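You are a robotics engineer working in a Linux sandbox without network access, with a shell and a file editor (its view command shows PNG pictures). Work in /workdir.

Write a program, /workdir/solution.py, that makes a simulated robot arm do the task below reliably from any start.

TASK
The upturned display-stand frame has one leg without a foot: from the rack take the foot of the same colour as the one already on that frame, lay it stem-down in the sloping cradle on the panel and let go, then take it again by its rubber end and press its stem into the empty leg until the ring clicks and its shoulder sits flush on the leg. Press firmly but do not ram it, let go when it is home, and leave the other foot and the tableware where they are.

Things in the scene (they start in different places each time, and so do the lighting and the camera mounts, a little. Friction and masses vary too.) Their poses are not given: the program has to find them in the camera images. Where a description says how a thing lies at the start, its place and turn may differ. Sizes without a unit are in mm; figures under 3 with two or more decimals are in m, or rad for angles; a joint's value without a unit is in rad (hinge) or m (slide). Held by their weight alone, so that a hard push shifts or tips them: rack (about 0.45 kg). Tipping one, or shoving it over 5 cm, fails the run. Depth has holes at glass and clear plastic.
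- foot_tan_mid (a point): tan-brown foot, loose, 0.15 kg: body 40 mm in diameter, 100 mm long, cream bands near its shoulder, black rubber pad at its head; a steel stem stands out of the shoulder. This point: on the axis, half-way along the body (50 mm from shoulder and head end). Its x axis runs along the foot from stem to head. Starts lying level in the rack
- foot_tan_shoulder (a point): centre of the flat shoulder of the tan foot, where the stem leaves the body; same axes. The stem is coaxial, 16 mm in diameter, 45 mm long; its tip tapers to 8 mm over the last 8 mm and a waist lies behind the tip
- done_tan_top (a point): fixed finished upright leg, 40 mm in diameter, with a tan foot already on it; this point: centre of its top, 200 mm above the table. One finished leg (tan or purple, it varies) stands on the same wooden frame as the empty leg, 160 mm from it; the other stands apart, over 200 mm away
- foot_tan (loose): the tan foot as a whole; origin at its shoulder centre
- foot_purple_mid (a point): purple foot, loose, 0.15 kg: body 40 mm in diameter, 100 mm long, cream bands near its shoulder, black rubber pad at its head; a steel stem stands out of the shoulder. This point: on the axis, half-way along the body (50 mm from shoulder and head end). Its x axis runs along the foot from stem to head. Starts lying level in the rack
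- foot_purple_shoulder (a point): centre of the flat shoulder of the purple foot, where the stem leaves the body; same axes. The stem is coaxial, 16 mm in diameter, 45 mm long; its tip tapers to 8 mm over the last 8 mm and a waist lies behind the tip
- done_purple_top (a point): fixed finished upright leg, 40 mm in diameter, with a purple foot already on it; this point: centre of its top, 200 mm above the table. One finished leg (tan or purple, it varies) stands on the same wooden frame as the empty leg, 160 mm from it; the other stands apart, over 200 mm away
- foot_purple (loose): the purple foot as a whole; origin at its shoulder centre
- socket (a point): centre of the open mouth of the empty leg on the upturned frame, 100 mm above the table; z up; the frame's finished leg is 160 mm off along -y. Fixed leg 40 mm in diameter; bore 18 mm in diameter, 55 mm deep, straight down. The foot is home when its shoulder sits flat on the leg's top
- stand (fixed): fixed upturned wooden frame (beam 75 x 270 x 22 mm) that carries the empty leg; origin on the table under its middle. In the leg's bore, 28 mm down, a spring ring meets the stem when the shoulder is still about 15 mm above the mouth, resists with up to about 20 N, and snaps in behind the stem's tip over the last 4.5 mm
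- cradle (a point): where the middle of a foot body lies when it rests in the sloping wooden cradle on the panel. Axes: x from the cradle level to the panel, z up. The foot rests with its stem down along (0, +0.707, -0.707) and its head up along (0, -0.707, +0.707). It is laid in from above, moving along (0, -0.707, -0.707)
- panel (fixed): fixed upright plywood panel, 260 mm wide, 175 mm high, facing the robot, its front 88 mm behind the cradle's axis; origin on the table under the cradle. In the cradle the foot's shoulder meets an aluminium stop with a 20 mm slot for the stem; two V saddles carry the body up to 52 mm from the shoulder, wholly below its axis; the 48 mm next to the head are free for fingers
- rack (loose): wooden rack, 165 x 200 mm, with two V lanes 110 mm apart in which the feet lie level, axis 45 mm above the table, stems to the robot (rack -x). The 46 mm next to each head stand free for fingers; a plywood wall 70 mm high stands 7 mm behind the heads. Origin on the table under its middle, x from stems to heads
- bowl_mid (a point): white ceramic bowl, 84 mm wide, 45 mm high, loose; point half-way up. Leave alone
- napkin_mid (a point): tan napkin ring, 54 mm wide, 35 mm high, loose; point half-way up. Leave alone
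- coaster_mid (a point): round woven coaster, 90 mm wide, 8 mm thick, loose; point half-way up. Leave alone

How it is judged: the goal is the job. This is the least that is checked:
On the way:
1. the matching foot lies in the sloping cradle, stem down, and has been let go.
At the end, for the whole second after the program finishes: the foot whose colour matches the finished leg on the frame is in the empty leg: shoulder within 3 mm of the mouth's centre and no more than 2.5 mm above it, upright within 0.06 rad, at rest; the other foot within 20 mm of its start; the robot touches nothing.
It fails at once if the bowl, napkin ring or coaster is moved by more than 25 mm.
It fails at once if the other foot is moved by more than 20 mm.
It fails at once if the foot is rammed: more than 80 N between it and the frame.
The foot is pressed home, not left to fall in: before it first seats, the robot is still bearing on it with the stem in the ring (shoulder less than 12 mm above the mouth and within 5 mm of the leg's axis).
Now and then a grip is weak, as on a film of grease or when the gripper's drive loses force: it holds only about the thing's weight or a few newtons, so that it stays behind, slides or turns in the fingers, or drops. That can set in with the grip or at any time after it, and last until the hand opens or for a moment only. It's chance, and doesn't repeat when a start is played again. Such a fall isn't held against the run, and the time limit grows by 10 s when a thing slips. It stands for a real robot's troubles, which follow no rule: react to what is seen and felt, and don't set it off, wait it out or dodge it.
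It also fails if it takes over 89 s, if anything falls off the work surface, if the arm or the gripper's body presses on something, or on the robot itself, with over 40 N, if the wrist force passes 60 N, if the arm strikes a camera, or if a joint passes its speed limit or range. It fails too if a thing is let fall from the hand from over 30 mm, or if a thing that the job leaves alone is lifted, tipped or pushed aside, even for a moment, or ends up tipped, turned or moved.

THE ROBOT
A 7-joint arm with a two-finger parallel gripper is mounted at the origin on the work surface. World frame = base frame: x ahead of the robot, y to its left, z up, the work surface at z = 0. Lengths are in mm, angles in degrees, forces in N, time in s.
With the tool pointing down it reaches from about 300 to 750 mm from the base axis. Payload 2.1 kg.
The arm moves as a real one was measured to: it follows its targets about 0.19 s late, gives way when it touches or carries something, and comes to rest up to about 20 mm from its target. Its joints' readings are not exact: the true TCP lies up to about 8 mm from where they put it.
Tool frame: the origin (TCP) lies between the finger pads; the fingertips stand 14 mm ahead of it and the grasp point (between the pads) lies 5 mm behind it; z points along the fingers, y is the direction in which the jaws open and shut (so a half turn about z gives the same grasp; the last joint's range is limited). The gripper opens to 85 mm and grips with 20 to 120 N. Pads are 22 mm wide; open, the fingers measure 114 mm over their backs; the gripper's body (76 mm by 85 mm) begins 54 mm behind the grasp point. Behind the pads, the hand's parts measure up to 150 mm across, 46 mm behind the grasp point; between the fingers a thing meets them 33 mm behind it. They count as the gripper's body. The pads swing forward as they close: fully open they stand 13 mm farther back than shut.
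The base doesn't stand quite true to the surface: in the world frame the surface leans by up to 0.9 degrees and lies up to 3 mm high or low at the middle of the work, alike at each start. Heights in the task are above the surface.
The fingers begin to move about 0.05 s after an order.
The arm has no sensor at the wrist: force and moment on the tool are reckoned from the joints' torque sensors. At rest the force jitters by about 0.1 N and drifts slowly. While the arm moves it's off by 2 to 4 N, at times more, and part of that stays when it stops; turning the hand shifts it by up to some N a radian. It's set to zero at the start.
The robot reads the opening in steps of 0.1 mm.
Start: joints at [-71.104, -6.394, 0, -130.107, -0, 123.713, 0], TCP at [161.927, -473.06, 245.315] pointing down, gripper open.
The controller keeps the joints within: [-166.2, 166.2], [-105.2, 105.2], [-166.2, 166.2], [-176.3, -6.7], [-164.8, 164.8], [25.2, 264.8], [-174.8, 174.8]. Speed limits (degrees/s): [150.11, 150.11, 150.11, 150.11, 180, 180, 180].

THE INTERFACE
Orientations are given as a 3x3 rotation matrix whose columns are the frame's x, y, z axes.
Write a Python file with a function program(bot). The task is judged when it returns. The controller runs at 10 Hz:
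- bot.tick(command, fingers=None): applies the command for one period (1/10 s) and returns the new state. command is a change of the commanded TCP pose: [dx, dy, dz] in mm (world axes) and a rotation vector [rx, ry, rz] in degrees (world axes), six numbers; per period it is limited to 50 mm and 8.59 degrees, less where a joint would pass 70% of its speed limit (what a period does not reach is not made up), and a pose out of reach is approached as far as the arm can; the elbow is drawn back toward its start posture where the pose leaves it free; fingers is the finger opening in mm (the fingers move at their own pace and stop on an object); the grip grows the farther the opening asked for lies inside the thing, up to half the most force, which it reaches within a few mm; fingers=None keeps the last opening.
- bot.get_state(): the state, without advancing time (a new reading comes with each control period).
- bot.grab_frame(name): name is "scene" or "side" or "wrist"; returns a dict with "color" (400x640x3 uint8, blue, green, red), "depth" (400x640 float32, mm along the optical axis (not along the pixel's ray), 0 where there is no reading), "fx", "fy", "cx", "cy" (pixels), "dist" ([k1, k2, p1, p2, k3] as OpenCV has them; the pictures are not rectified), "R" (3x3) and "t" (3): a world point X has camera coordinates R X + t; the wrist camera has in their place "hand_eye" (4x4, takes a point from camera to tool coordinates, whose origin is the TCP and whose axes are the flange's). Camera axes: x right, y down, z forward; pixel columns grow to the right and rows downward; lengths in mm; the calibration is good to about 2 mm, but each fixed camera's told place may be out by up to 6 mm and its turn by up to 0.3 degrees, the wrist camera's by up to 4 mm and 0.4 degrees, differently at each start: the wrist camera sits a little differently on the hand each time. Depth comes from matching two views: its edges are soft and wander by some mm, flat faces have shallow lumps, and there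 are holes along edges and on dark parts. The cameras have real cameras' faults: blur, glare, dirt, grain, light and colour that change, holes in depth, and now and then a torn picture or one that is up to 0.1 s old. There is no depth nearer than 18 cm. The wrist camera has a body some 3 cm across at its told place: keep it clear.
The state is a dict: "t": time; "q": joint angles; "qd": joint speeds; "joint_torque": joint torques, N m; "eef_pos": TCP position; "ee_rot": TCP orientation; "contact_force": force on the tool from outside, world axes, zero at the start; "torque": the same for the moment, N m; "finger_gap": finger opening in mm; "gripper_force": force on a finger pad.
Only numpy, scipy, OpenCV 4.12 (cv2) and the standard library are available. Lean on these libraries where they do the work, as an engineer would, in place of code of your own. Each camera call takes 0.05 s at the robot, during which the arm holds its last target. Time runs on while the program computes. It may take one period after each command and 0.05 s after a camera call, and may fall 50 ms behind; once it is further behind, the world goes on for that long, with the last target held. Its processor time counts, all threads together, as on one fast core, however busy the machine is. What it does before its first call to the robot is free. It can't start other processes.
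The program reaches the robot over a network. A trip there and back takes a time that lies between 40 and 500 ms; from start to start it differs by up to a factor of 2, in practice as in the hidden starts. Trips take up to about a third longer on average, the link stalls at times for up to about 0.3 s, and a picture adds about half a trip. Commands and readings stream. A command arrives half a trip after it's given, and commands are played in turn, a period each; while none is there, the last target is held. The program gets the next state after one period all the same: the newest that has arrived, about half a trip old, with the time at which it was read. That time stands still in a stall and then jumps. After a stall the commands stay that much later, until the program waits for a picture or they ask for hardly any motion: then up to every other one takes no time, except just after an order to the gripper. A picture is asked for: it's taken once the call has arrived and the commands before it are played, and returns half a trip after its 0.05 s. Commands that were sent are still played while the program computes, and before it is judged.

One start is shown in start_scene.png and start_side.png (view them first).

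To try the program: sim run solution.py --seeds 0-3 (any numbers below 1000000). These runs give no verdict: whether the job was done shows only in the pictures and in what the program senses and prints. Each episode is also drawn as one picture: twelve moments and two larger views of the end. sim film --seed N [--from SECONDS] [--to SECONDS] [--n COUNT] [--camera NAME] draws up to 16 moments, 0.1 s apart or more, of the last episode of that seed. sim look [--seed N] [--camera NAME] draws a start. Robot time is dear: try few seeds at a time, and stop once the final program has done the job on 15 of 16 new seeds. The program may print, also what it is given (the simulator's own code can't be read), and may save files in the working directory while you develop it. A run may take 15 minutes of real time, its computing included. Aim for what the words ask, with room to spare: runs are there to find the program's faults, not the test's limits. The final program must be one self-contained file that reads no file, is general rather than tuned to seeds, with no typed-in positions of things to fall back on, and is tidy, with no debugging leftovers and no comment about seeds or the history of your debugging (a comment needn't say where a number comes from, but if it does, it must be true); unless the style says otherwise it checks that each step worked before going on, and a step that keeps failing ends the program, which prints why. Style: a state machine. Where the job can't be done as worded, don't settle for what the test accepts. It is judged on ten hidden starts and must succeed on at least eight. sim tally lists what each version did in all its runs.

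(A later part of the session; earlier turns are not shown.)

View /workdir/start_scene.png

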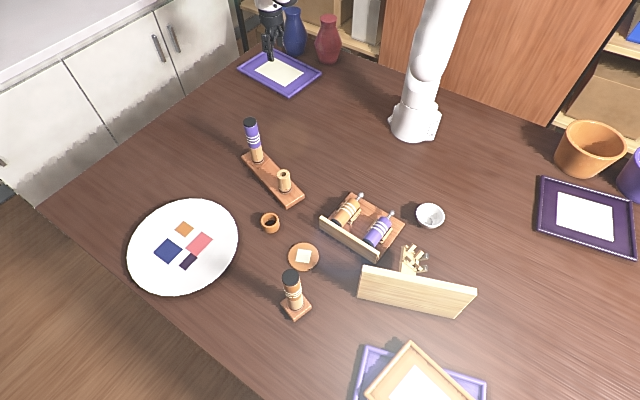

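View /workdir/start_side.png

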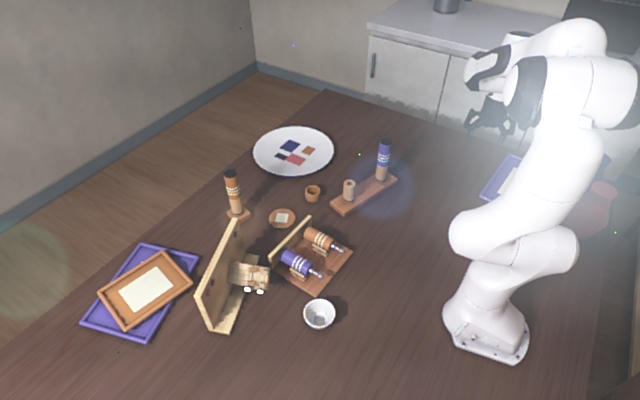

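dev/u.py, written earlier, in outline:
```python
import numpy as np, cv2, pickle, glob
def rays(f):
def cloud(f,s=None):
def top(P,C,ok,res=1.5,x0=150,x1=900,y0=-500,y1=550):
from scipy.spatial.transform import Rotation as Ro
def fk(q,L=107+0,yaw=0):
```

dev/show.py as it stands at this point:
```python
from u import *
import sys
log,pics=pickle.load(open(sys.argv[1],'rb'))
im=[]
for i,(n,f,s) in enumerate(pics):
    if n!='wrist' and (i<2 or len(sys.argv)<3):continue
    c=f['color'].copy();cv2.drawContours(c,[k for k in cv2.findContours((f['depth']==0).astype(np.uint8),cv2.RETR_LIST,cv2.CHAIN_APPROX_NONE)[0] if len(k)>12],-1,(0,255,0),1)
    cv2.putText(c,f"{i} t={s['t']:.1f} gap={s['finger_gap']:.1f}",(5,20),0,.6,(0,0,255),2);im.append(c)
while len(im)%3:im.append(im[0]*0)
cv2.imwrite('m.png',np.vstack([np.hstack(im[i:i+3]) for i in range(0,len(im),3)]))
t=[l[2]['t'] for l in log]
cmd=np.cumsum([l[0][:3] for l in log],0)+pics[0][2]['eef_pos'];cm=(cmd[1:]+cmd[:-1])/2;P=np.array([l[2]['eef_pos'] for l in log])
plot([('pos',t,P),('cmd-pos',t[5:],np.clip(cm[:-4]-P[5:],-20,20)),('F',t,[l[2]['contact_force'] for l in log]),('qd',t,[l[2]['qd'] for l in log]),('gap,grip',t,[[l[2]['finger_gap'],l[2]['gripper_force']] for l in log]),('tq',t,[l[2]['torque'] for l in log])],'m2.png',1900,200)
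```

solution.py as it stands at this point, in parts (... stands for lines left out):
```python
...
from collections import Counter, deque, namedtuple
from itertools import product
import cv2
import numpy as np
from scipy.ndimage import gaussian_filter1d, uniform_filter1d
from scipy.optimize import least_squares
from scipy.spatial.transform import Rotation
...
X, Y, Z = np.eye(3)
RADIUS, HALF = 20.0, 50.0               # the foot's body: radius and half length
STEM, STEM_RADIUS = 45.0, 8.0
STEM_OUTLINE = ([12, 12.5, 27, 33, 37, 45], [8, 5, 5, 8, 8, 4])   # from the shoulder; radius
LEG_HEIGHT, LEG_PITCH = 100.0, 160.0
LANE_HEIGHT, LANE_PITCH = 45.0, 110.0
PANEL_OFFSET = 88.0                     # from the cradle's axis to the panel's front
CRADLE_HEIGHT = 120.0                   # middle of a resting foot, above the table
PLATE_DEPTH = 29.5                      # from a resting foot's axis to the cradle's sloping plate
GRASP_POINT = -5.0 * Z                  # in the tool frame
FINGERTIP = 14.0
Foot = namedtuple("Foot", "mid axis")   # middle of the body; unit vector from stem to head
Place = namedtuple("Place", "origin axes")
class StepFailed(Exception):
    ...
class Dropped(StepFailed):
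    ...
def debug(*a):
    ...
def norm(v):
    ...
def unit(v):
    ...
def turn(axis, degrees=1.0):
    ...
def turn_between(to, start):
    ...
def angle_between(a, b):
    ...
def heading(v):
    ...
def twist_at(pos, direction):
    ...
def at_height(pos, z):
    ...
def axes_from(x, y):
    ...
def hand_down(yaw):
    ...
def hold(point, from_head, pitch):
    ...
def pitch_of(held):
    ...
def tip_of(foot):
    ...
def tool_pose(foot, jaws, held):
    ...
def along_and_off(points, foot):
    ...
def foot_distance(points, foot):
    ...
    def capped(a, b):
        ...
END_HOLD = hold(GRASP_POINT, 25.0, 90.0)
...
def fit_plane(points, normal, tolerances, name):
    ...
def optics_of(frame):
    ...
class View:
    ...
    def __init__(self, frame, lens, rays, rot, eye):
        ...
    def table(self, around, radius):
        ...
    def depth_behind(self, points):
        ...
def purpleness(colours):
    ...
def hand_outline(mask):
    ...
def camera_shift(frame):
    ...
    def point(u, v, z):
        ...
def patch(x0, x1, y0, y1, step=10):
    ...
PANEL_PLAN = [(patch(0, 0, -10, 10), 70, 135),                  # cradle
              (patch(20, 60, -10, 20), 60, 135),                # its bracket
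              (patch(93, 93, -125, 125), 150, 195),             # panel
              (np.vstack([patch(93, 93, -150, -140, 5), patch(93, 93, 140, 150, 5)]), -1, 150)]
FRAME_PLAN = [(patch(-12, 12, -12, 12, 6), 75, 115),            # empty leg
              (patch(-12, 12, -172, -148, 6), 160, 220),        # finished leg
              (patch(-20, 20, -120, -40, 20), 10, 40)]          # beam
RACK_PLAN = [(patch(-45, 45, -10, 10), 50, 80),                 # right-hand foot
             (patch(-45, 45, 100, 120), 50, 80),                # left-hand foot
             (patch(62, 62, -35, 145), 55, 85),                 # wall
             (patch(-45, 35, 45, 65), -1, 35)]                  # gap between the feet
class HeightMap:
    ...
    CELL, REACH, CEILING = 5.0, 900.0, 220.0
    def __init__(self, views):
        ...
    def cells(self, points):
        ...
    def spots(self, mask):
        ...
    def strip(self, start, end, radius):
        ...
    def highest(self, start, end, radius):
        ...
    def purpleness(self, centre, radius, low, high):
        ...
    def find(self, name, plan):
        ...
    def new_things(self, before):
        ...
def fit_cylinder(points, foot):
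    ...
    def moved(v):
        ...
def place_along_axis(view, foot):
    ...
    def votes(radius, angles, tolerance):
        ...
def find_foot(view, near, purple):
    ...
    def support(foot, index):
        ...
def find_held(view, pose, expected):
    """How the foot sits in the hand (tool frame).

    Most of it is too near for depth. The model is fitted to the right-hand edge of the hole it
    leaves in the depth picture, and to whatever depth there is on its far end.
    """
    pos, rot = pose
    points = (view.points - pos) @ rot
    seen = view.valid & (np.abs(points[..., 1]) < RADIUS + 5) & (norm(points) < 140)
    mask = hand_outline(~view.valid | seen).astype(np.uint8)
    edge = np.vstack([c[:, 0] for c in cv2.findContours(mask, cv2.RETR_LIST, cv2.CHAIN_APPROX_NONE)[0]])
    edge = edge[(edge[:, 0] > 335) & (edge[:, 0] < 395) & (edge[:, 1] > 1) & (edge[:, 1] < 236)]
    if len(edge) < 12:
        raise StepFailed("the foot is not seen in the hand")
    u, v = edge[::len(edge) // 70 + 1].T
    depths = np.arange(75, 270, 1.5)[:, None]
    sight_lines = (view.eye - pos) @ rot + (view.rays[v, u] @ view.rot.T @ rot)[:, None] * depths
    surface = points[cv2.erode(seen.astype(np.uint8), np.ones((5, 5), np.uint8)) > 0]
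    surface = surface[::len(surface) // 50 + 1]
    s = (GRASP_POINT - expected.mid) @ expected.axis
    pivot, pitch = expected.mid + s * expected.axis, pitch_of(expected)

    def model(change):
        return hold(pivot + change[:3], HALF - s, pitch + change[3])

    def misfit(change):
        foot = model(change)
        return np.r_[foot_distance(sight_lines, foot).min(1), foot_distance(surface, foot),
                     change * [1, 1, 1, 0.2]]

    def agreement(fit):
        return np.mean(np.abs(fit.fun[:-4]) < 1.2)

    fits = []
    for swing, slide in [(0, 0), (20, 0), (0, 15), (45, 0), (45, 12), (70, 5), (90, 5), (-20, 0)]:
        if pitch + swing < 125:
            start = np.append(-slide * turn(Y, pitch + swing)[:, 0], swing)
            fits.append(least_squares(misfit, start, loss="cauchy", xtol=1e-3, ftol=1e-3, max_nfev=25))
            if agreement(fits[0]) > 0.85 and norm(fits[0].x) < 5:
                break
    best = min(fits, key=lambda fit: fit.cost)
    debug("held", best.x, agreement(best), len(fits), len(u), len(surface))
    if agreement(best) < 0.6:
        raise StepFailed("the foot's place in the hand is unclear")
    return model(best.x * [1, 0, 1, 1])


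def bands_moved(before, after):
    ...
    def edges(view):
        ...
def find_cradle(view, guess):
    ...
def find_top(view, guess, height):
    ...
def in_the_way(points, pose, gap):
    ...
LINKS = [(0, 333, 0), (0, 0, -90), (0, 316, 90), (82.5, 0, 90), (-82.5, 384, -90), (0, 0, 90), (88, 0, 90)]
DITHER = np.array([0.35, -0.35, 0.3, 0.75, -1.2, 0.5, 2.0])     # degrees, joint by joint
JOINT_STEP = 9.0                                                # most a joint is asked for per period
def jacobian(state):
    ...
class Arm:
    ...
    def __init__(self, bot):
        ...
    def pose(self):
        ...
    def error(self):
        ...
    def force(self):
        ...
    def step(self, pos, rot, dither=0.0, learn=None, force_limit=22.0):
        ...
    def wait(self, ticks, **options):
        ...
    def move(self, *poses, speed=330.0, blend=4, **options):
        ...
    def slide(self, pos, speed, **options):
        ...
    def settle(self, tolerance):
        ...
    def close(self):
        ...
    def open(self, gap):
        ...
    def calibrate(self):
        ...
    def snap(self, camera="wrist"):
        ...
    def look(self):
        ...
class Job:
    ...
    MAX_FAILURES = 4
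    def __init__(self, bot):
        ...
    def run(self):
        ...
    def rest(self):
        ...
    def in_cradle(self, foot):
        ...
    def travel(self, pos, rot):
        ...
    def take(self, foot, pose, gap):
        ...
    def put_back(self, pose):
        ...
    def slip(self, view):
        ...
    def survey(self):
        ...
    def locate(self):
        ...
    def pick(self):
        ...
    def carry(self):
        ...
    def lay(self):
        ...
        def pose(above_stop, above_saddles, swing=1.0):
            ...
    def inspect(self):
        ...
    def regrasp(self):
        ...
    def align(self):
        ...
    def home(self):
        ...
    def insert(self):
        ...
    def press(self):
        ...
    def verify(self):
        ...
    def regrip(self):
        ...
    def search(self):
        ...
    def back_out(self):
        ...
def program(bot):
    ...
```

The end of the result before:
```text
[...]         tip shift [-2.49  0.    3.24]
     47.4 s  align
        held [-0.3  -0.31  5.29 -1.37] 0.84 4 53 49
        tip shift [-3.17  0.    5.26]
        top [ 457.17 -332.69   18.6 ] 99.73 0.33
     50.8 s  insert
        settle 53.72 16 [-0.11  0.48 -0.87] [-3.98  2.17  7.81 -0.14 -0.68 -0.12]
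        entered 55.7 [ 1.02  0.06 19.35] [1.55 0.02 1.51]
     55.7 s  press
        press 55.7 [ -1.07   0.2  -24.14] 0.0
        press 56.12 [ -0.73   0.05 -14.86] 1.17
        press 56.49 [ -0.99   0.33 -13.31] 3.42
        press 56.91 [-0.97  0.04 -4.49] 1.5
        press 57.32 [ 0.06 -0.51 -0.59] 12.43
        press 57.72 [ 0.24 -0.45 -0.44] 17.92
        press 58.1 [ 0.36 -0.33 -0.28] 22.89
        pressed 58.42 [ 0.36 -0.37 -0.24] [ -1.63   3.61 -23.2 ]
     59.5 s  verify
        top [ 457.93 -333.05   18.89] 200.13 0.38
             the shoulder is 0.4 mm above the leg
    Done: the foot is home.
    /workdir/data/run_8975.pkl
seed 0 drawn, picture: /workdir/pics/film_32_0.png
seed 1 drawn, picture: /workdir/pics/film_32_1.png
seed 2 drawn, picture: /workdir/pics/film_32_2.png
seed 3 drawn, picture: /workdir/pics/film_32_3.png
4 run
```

```bash
cd /workdir; cat > dev/crop.py <<'E'
from u import *
import sys
im=[]
for fn in sys.argv[1:]:
  log,pics=pickle.load(open(fn,'rb'))
  for i,(n,f,s) in enumerate(pics):
    if n!='wrist' or s['finger_gap']>45:continue
    c=cv2.resize(f['color'][:360,250:430],None,fx=1.5,fy=1.5);m=cv2.resize((f['depth'][:360,250:430]==0).astype(np.uint8),None,fx=1.5,fy=1.5,interpolation=0)
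    cv2.drawContours(c,[k for k in cv2.findContours(m,cv2.RETR_LIST,cv2.CHAIN_APPROX_NONE)[0] if len(k)>20],-1,(0,255,0),1)
    cv2.putText(c,f"{fn[-8:-4]} {i} t={s['t']:.1f} F={s['gripper_force']:.0f}",(5,20),0,.55,(0,0,255),2);im.append(c)
while len(im)%7:im.append(im[0]*0)
cv2.imwrite('m.png',np.vstack([np.hstack(im[i:i+7]) for i in range(0,len(im),7)]))
E
python3 dev/show.py data/run_8975.pkl; python3 dev/crop.py data/run_8969.pkl data/run_8975.pkl
```

View /workdir/m.png

View /workdir/m2.png

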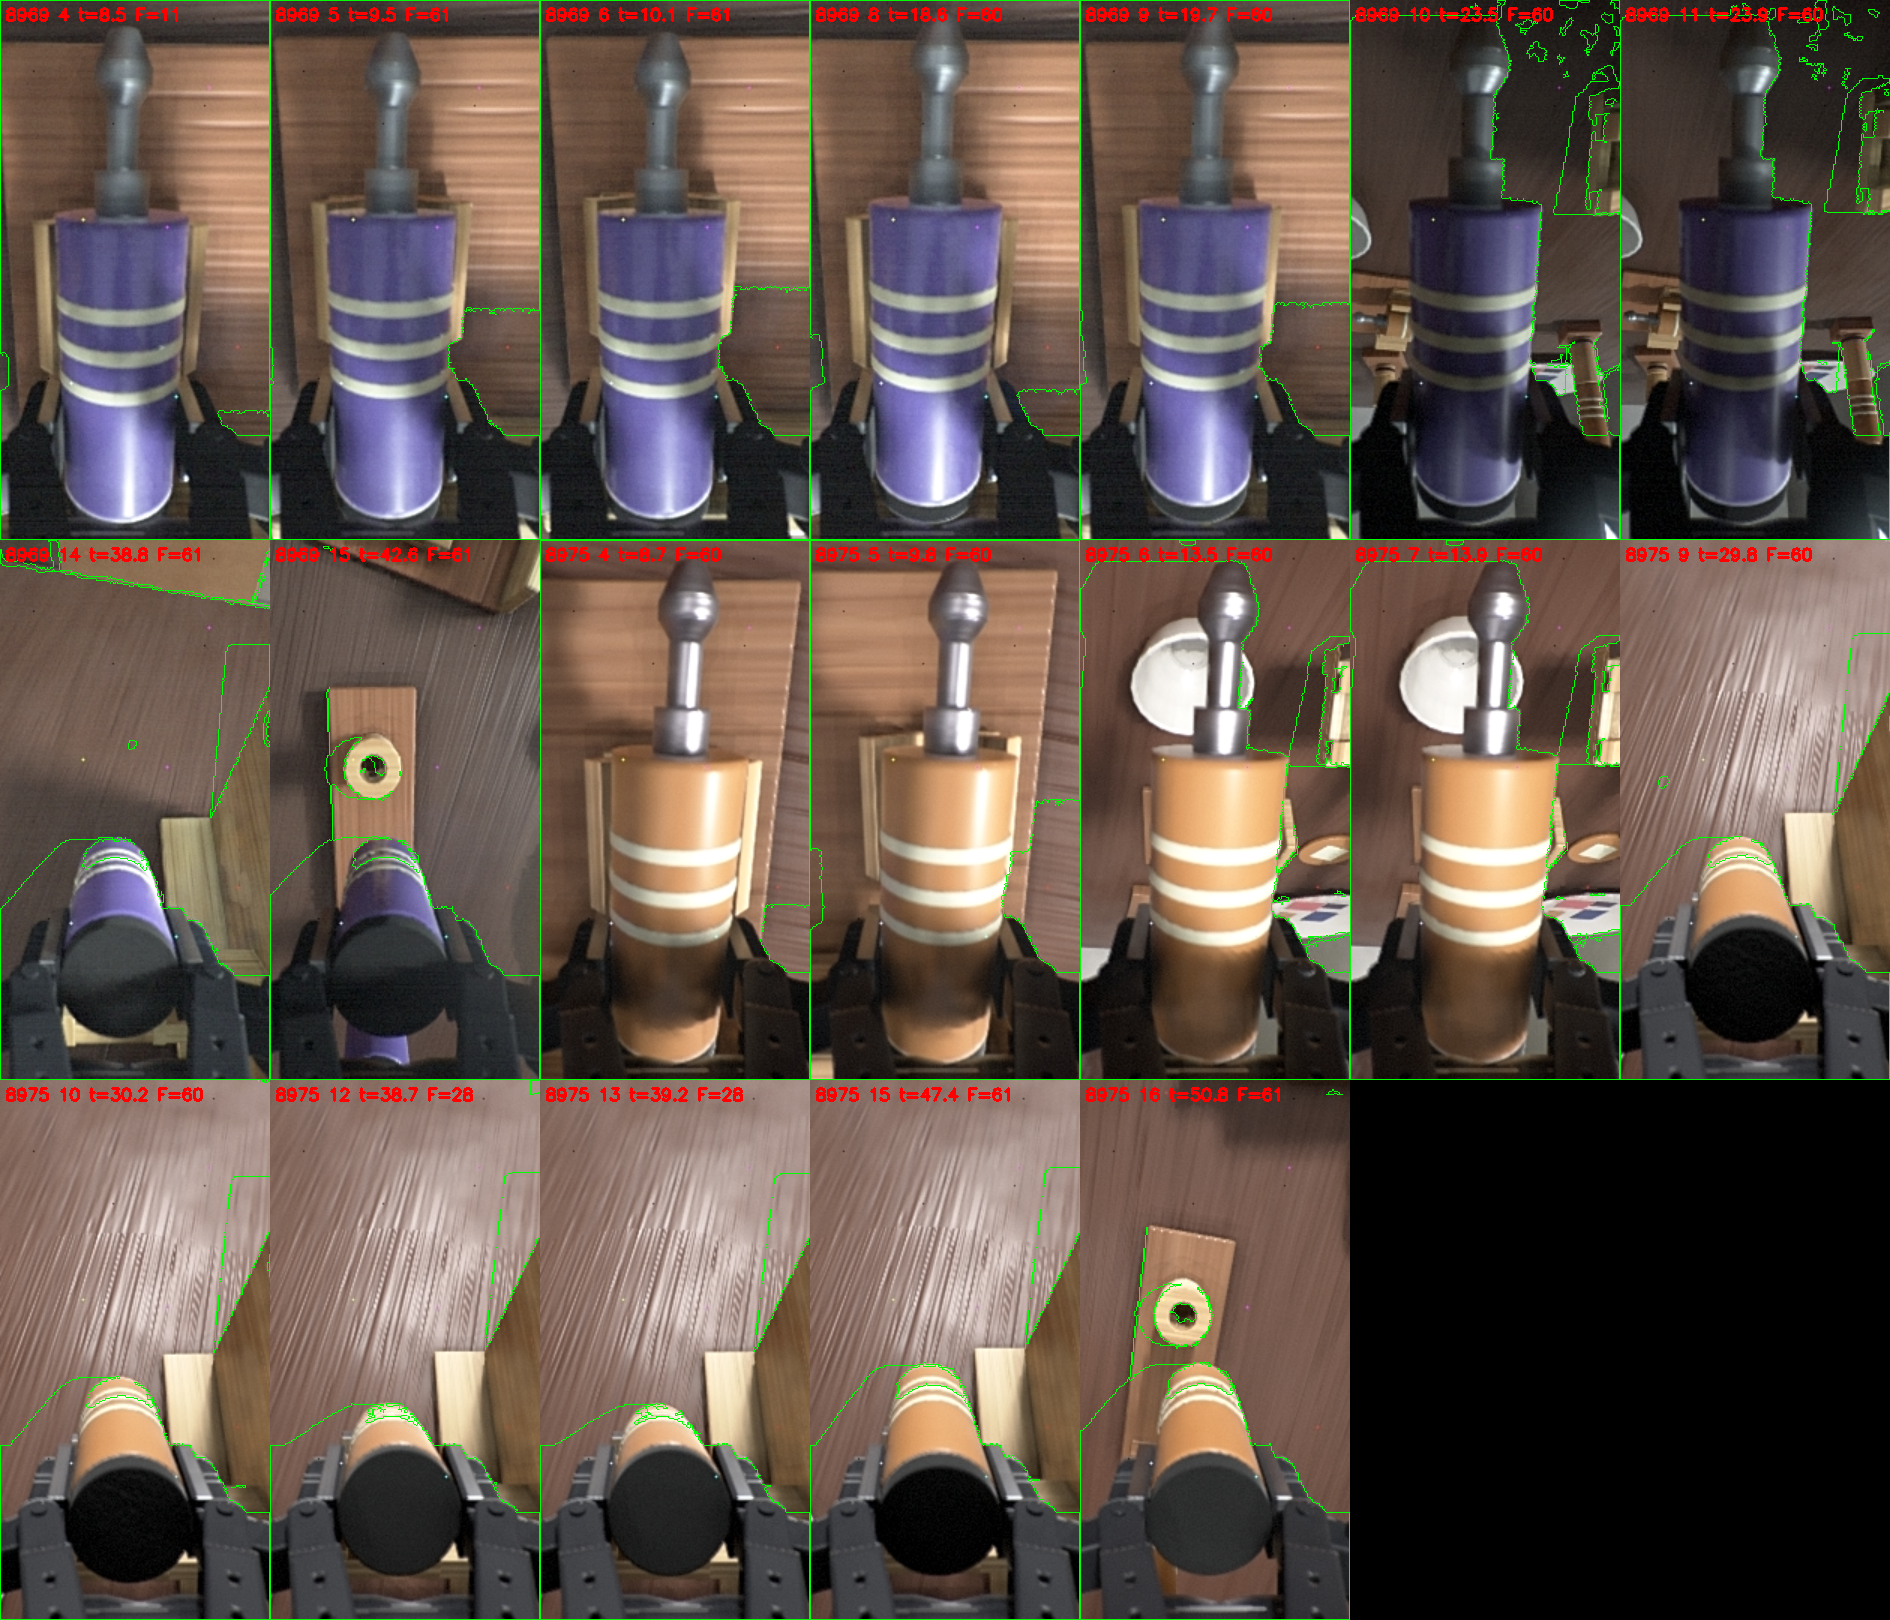

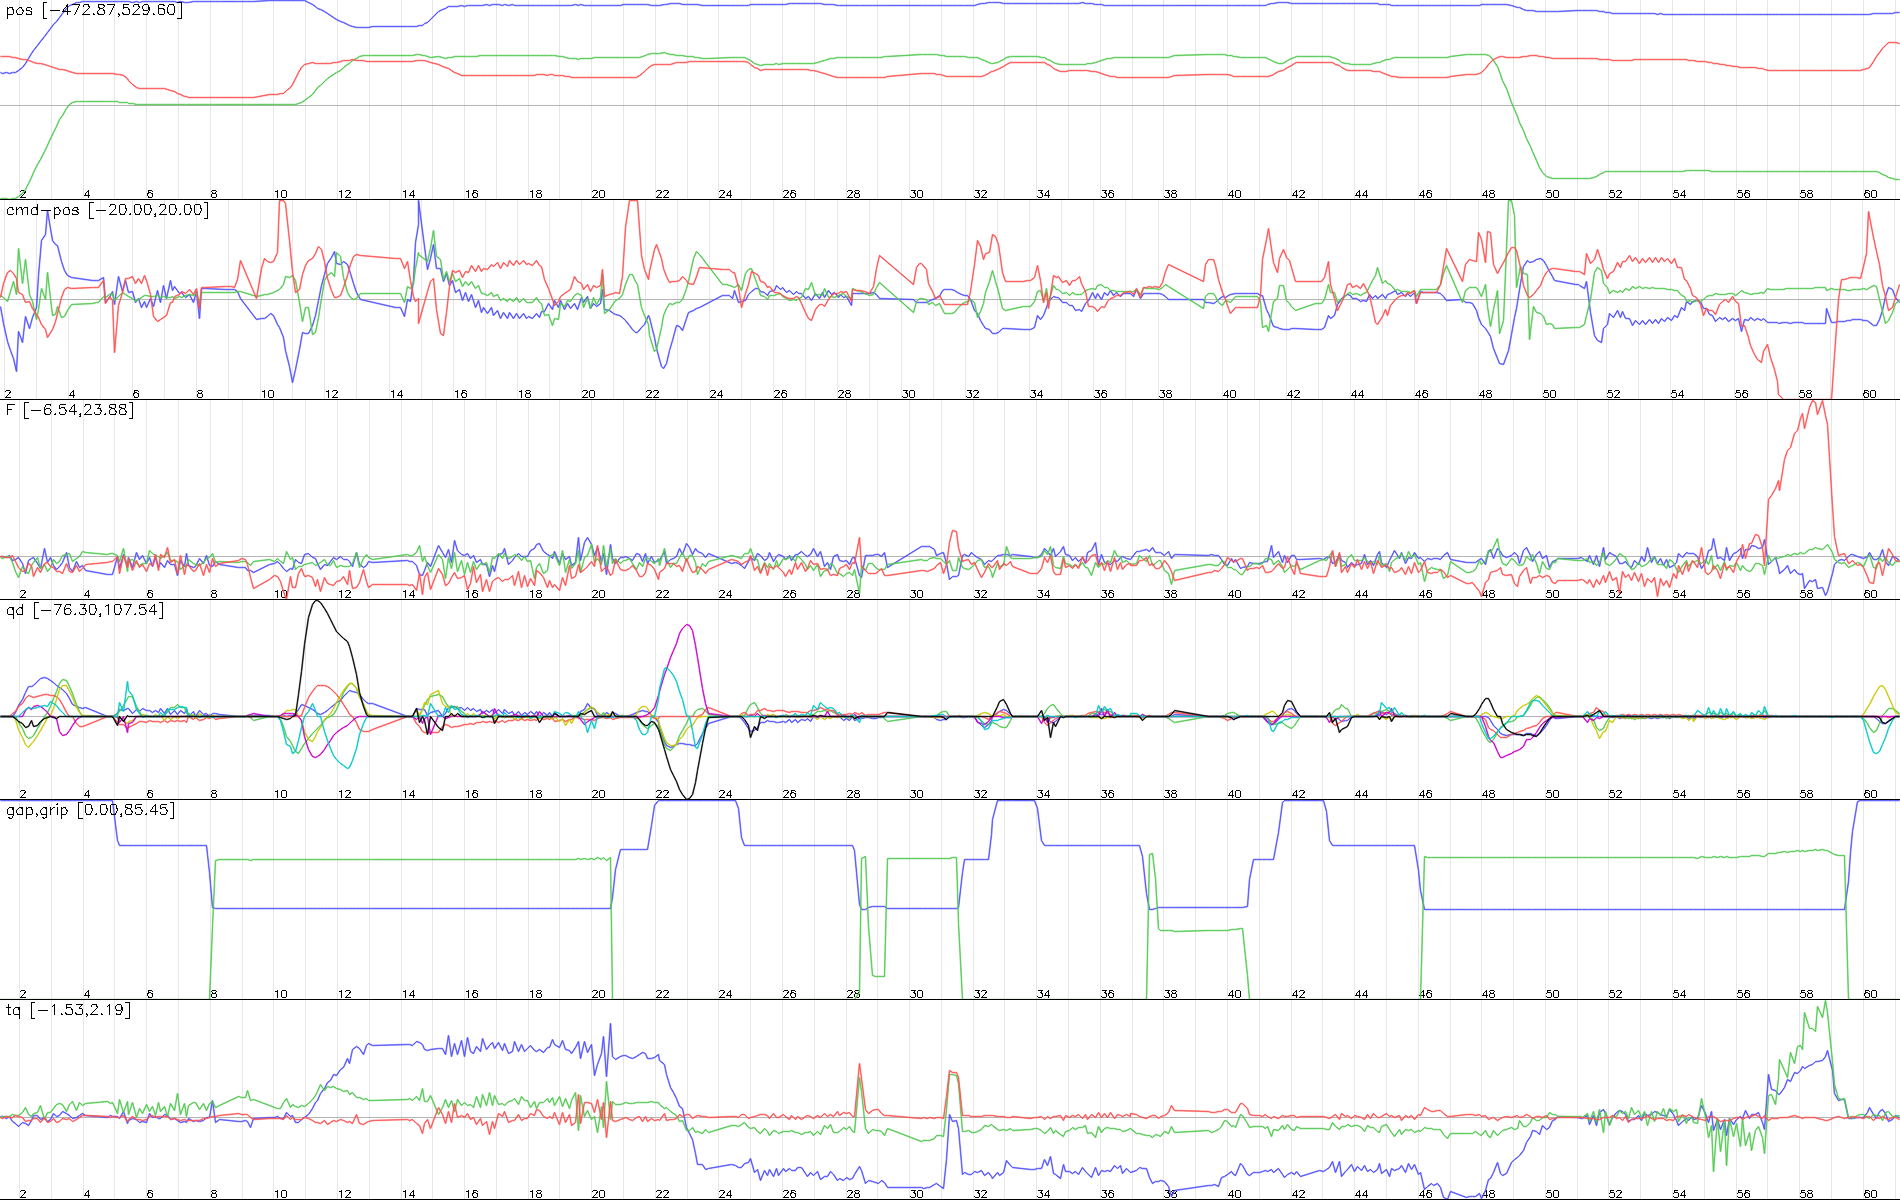

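```bash
cd /workdir; cat > dev/grip.py <<'E'
from u import *
import sys
rows=[]
for fn in sys.argv[1:]:
    log,pics=pickle.load(open(fn,'rb'));st=sorted([l[2] for l in log]+[p[2] for p in pics],key=lambda s:s['t'])
    rows.append((fn,[s['t'] for s in st],[[s['finger_gap'],s['gripper_force'],s['eef_pos'][2]/4] for s in st]))
plot(rows,'m2.png',1500,130)
E
python3 dev/grip.py data/run_89*.pkl
```

View /workdir/m2.png

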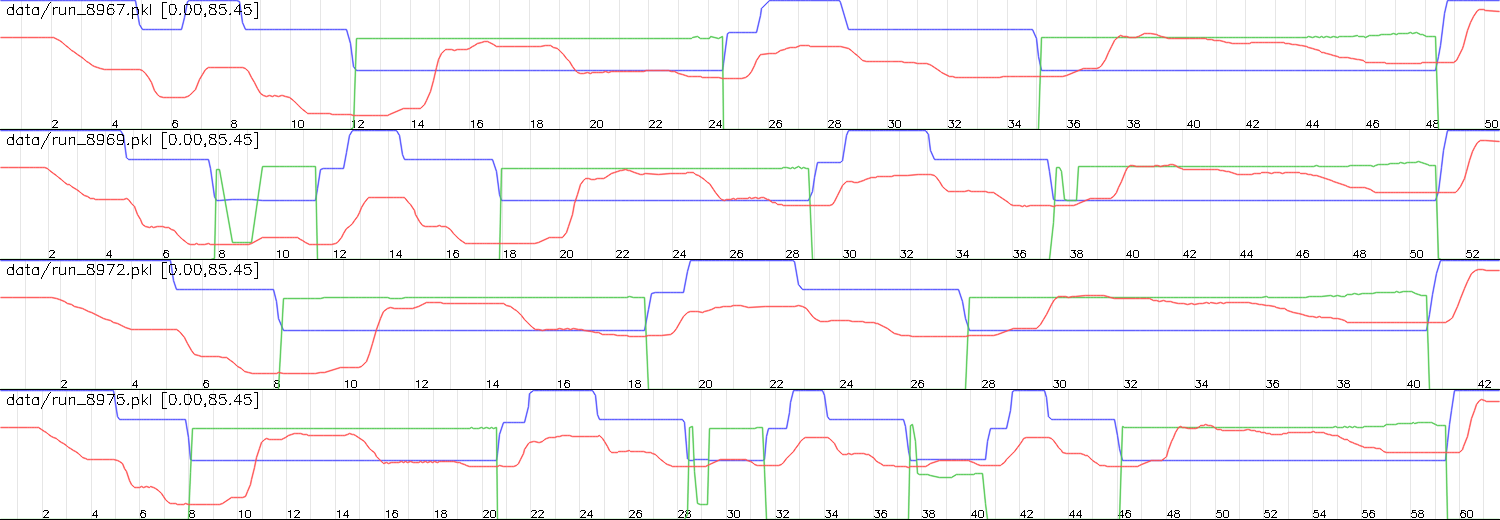

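```bash
cd /workdir; python3 - <<'E'
s=open('solution.py').read()
def rep(a,b):
    global s
    assert s.count(a)==1,(s.count(a),a)
    s=s.replace(a,b)
rep('''    sight_lines = (view.eye - pos) @ rot + (view.rays[v, u] @ view.rot.T @ rot)[:, None] * depths
''','''    rays = view.rays[v, u - 1] @ view.rot.T @ rot               # the hole is a pixel wider than the foot
    sight_lines = (view.eye - pos) @ rot + rays[:, None] * depths
''')
rep('''        return hold(pivot + change[:3], HALF - s, pitch + change[3])

    def misfit(change):
        foot = model(change)
        return np.r_[foot_distance(sight_lines, foot).min(1), foot_distance(surface, foot),
                     change * [1, 1, 1, 0.2]]

    def agreement(fit):
        return np.mean(np.abs(fit.fun[:-4]) < 1.2)
''','''        """Shift through the pads (x, y, z), swing about them, and a little play between them."""
        axis = unit(turn(Y, pitch + change[3])[:, 0] + np.radians(change[4]) * Y)
        return Foot(pivot + change[:3] - s * axis, axis)

    def misfit(change):
        foot = model(change)
        return np.r_[foot_distance(sight_lines, foot).min(1), 0.6 * foot_distance(surface, foot),
                     change * [1.5, 0.7, 1, 0.2, 1]]

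    def agreement(fit):
        return np.mean(np.abs(fit.fun[:-5]) < 1.2)
''')
rep("start = np.append(-slide * turn(Y, pitch + swing)[:, 0], swing)","start = np.r_[-slide * turn(Y, pitch + swing)[:, 0], swing, 0]")
rep("model(best.x * [1, 0, 1, 1])","model(best.x * [1, 0, 1, 1, 0])")
open('solution.py','w').write(s)
E
cat > dev/t_held2.py <<'E'
from u import *
import sys,time;sys.path.insert(0,'.')
import solution as S
cases={8967:([-19.1,-11.44],[.41,20.53]),8969:([-22.85,-8.44],[-1,20.37]),8972:([-22.5,-7.76],[-.41,20.14]),8975:([-18.68,-10.58],[-.67,20.27])}
for k,(a,b) in cases.items():
    log,pics=pickle.load(open(f'data/run_{k}.pkl','rb'));shift=S.camera_shift(pics[0][1]);o=S.optics_of(pics[0][1]);print(k)
    for i,(n,f,s) in enumerate(pics):
        if n!='wrist' or s['finger_gap']>45 or s['eef_pos'][2]<120:continue
        m=f['hand_eye'];R=s['ee_rot'];v=S.View(f,*o,R@m[:3,:3],s['eef_pos']+R@(m[:3]@np.append(shift,1)))
        side=R[1,2]<-.4;g=a if side else b;e=S.Foot(np.array([g[0],0,g[1]]),S.X if side else -S.Z)
        t=time.process_time();print(i,'side' if side else 'end ',end='');h=S.find_held(v,(s['eef_pos'],R),e);print('         tip',S.tip_of(h)-S.tip_of(e),round(time.process_time()-t,2))
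E
OMP_NUM_THREADS=1 python3 dev/t_held2.py | paste -sd' ' | sed 's/ \([0-9]* \(side\|end\)\)/\n\1/g'
```

```text
8967
7 side    held [ 0.88  0.07 -0.08 -1.19  0.96] 1.0 1 67 0          tip [ 0.9   0.   -2.45] 0.34
8 side    held [ 0.61  0.1  -0.38 -0.23  1.09] 0.99 1 67 0          tip [ 0.61  0.   -0.84] 0.03
10 end     held [-0.41 -0.61  0.64 -0.31 -0.8 ] 0.77 4 42 45          tip [-1.06  0.    0.64] 0.14
11 end     held [ 0.1   0.54  1.21 -1.01  0.17] 0.98 1 49 48          tip [-2.03  0.    1.19] 0.04 8969
10 side    held [ 0.31  0.64  0.11 -1.17  0.55] 0.99 1 67 0          tip [ 0.34  0.   -2.3 ] 0.04
11 side    held [ 0.05  0.68 -0.03 -1.08  0.54] 0.99 1 67 0          tip [ 0.07  0.   -2.25] 0.04
14 end     held [-0.03  0.05  0.01  3.45 -0.57] 0.99 1 38 46          tip [ 7.22  0.   -0.21] 0.04
15 end     held [0.61 0.88 1.45 2.47 0.11] 0.85 4 42 44          tip [5.79 0.   1.33] 0.1 8972
6 side    held [ 1.91  0.63  0.01 -0.93 -0.3 ] 1.0 1 64 0          tip [ 1.92  0.   -1.9 ] 0.04
9 end     held [ 0.02  0.18  0.72 -0.15 -0.26] 0.98 1 45 45          tip [-0.29  0.    0.72] 0.03
10 end     held [-0.06 -0.47  0.33 -0.48 -0.09] 0.96 1 47 49          tip [-1.07  0.    0.32] 0.02 8975
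6 side    held [ 0.24  0.01 -0.13 -0.46  1.46] 0.89 1 61 0          tip [ 0.24  0.   -1.04] 0.03
7 side    held [ 0.29  0.22 -0.21 -1.23  1.48] 0.89 1 61 0          tip [ 0.31  0.   -2.66] 0.03
9 end     held [ 0.34  0.94 -0.1   3.76 -0.05] 1.0 1 43 38          tip [ 8.24  0.   -0.36] 0.04
10 end     held [ 0.08  0.88 -0.23  4.17  0.16] 1.0 1 43 44          tip [ 8.83  0.   -0.55] 0.03
12 end     held [-0.13  0.27 -0.01 14.39 -2.  ] 1.0 4 27 0          tip [29.76  0.   -3.78] 0.1
13 end     held [ 0.    0.72 -0.17 15.26 -0.47] 1.0 4 25 0          tip [31.65  0.   -4.41] 0.09
15 end     held [ 0.01  0.43  2.01 -1.35 -0.14] 0.99 1 53 46          tip [-2.82  0.    1.98] 0.03
16 end     held [ 0.1   0.28  3.41 -1.7  -0.02] 0.84 4 53 49          tip [-3.47  0.    3.36] 0.12
```

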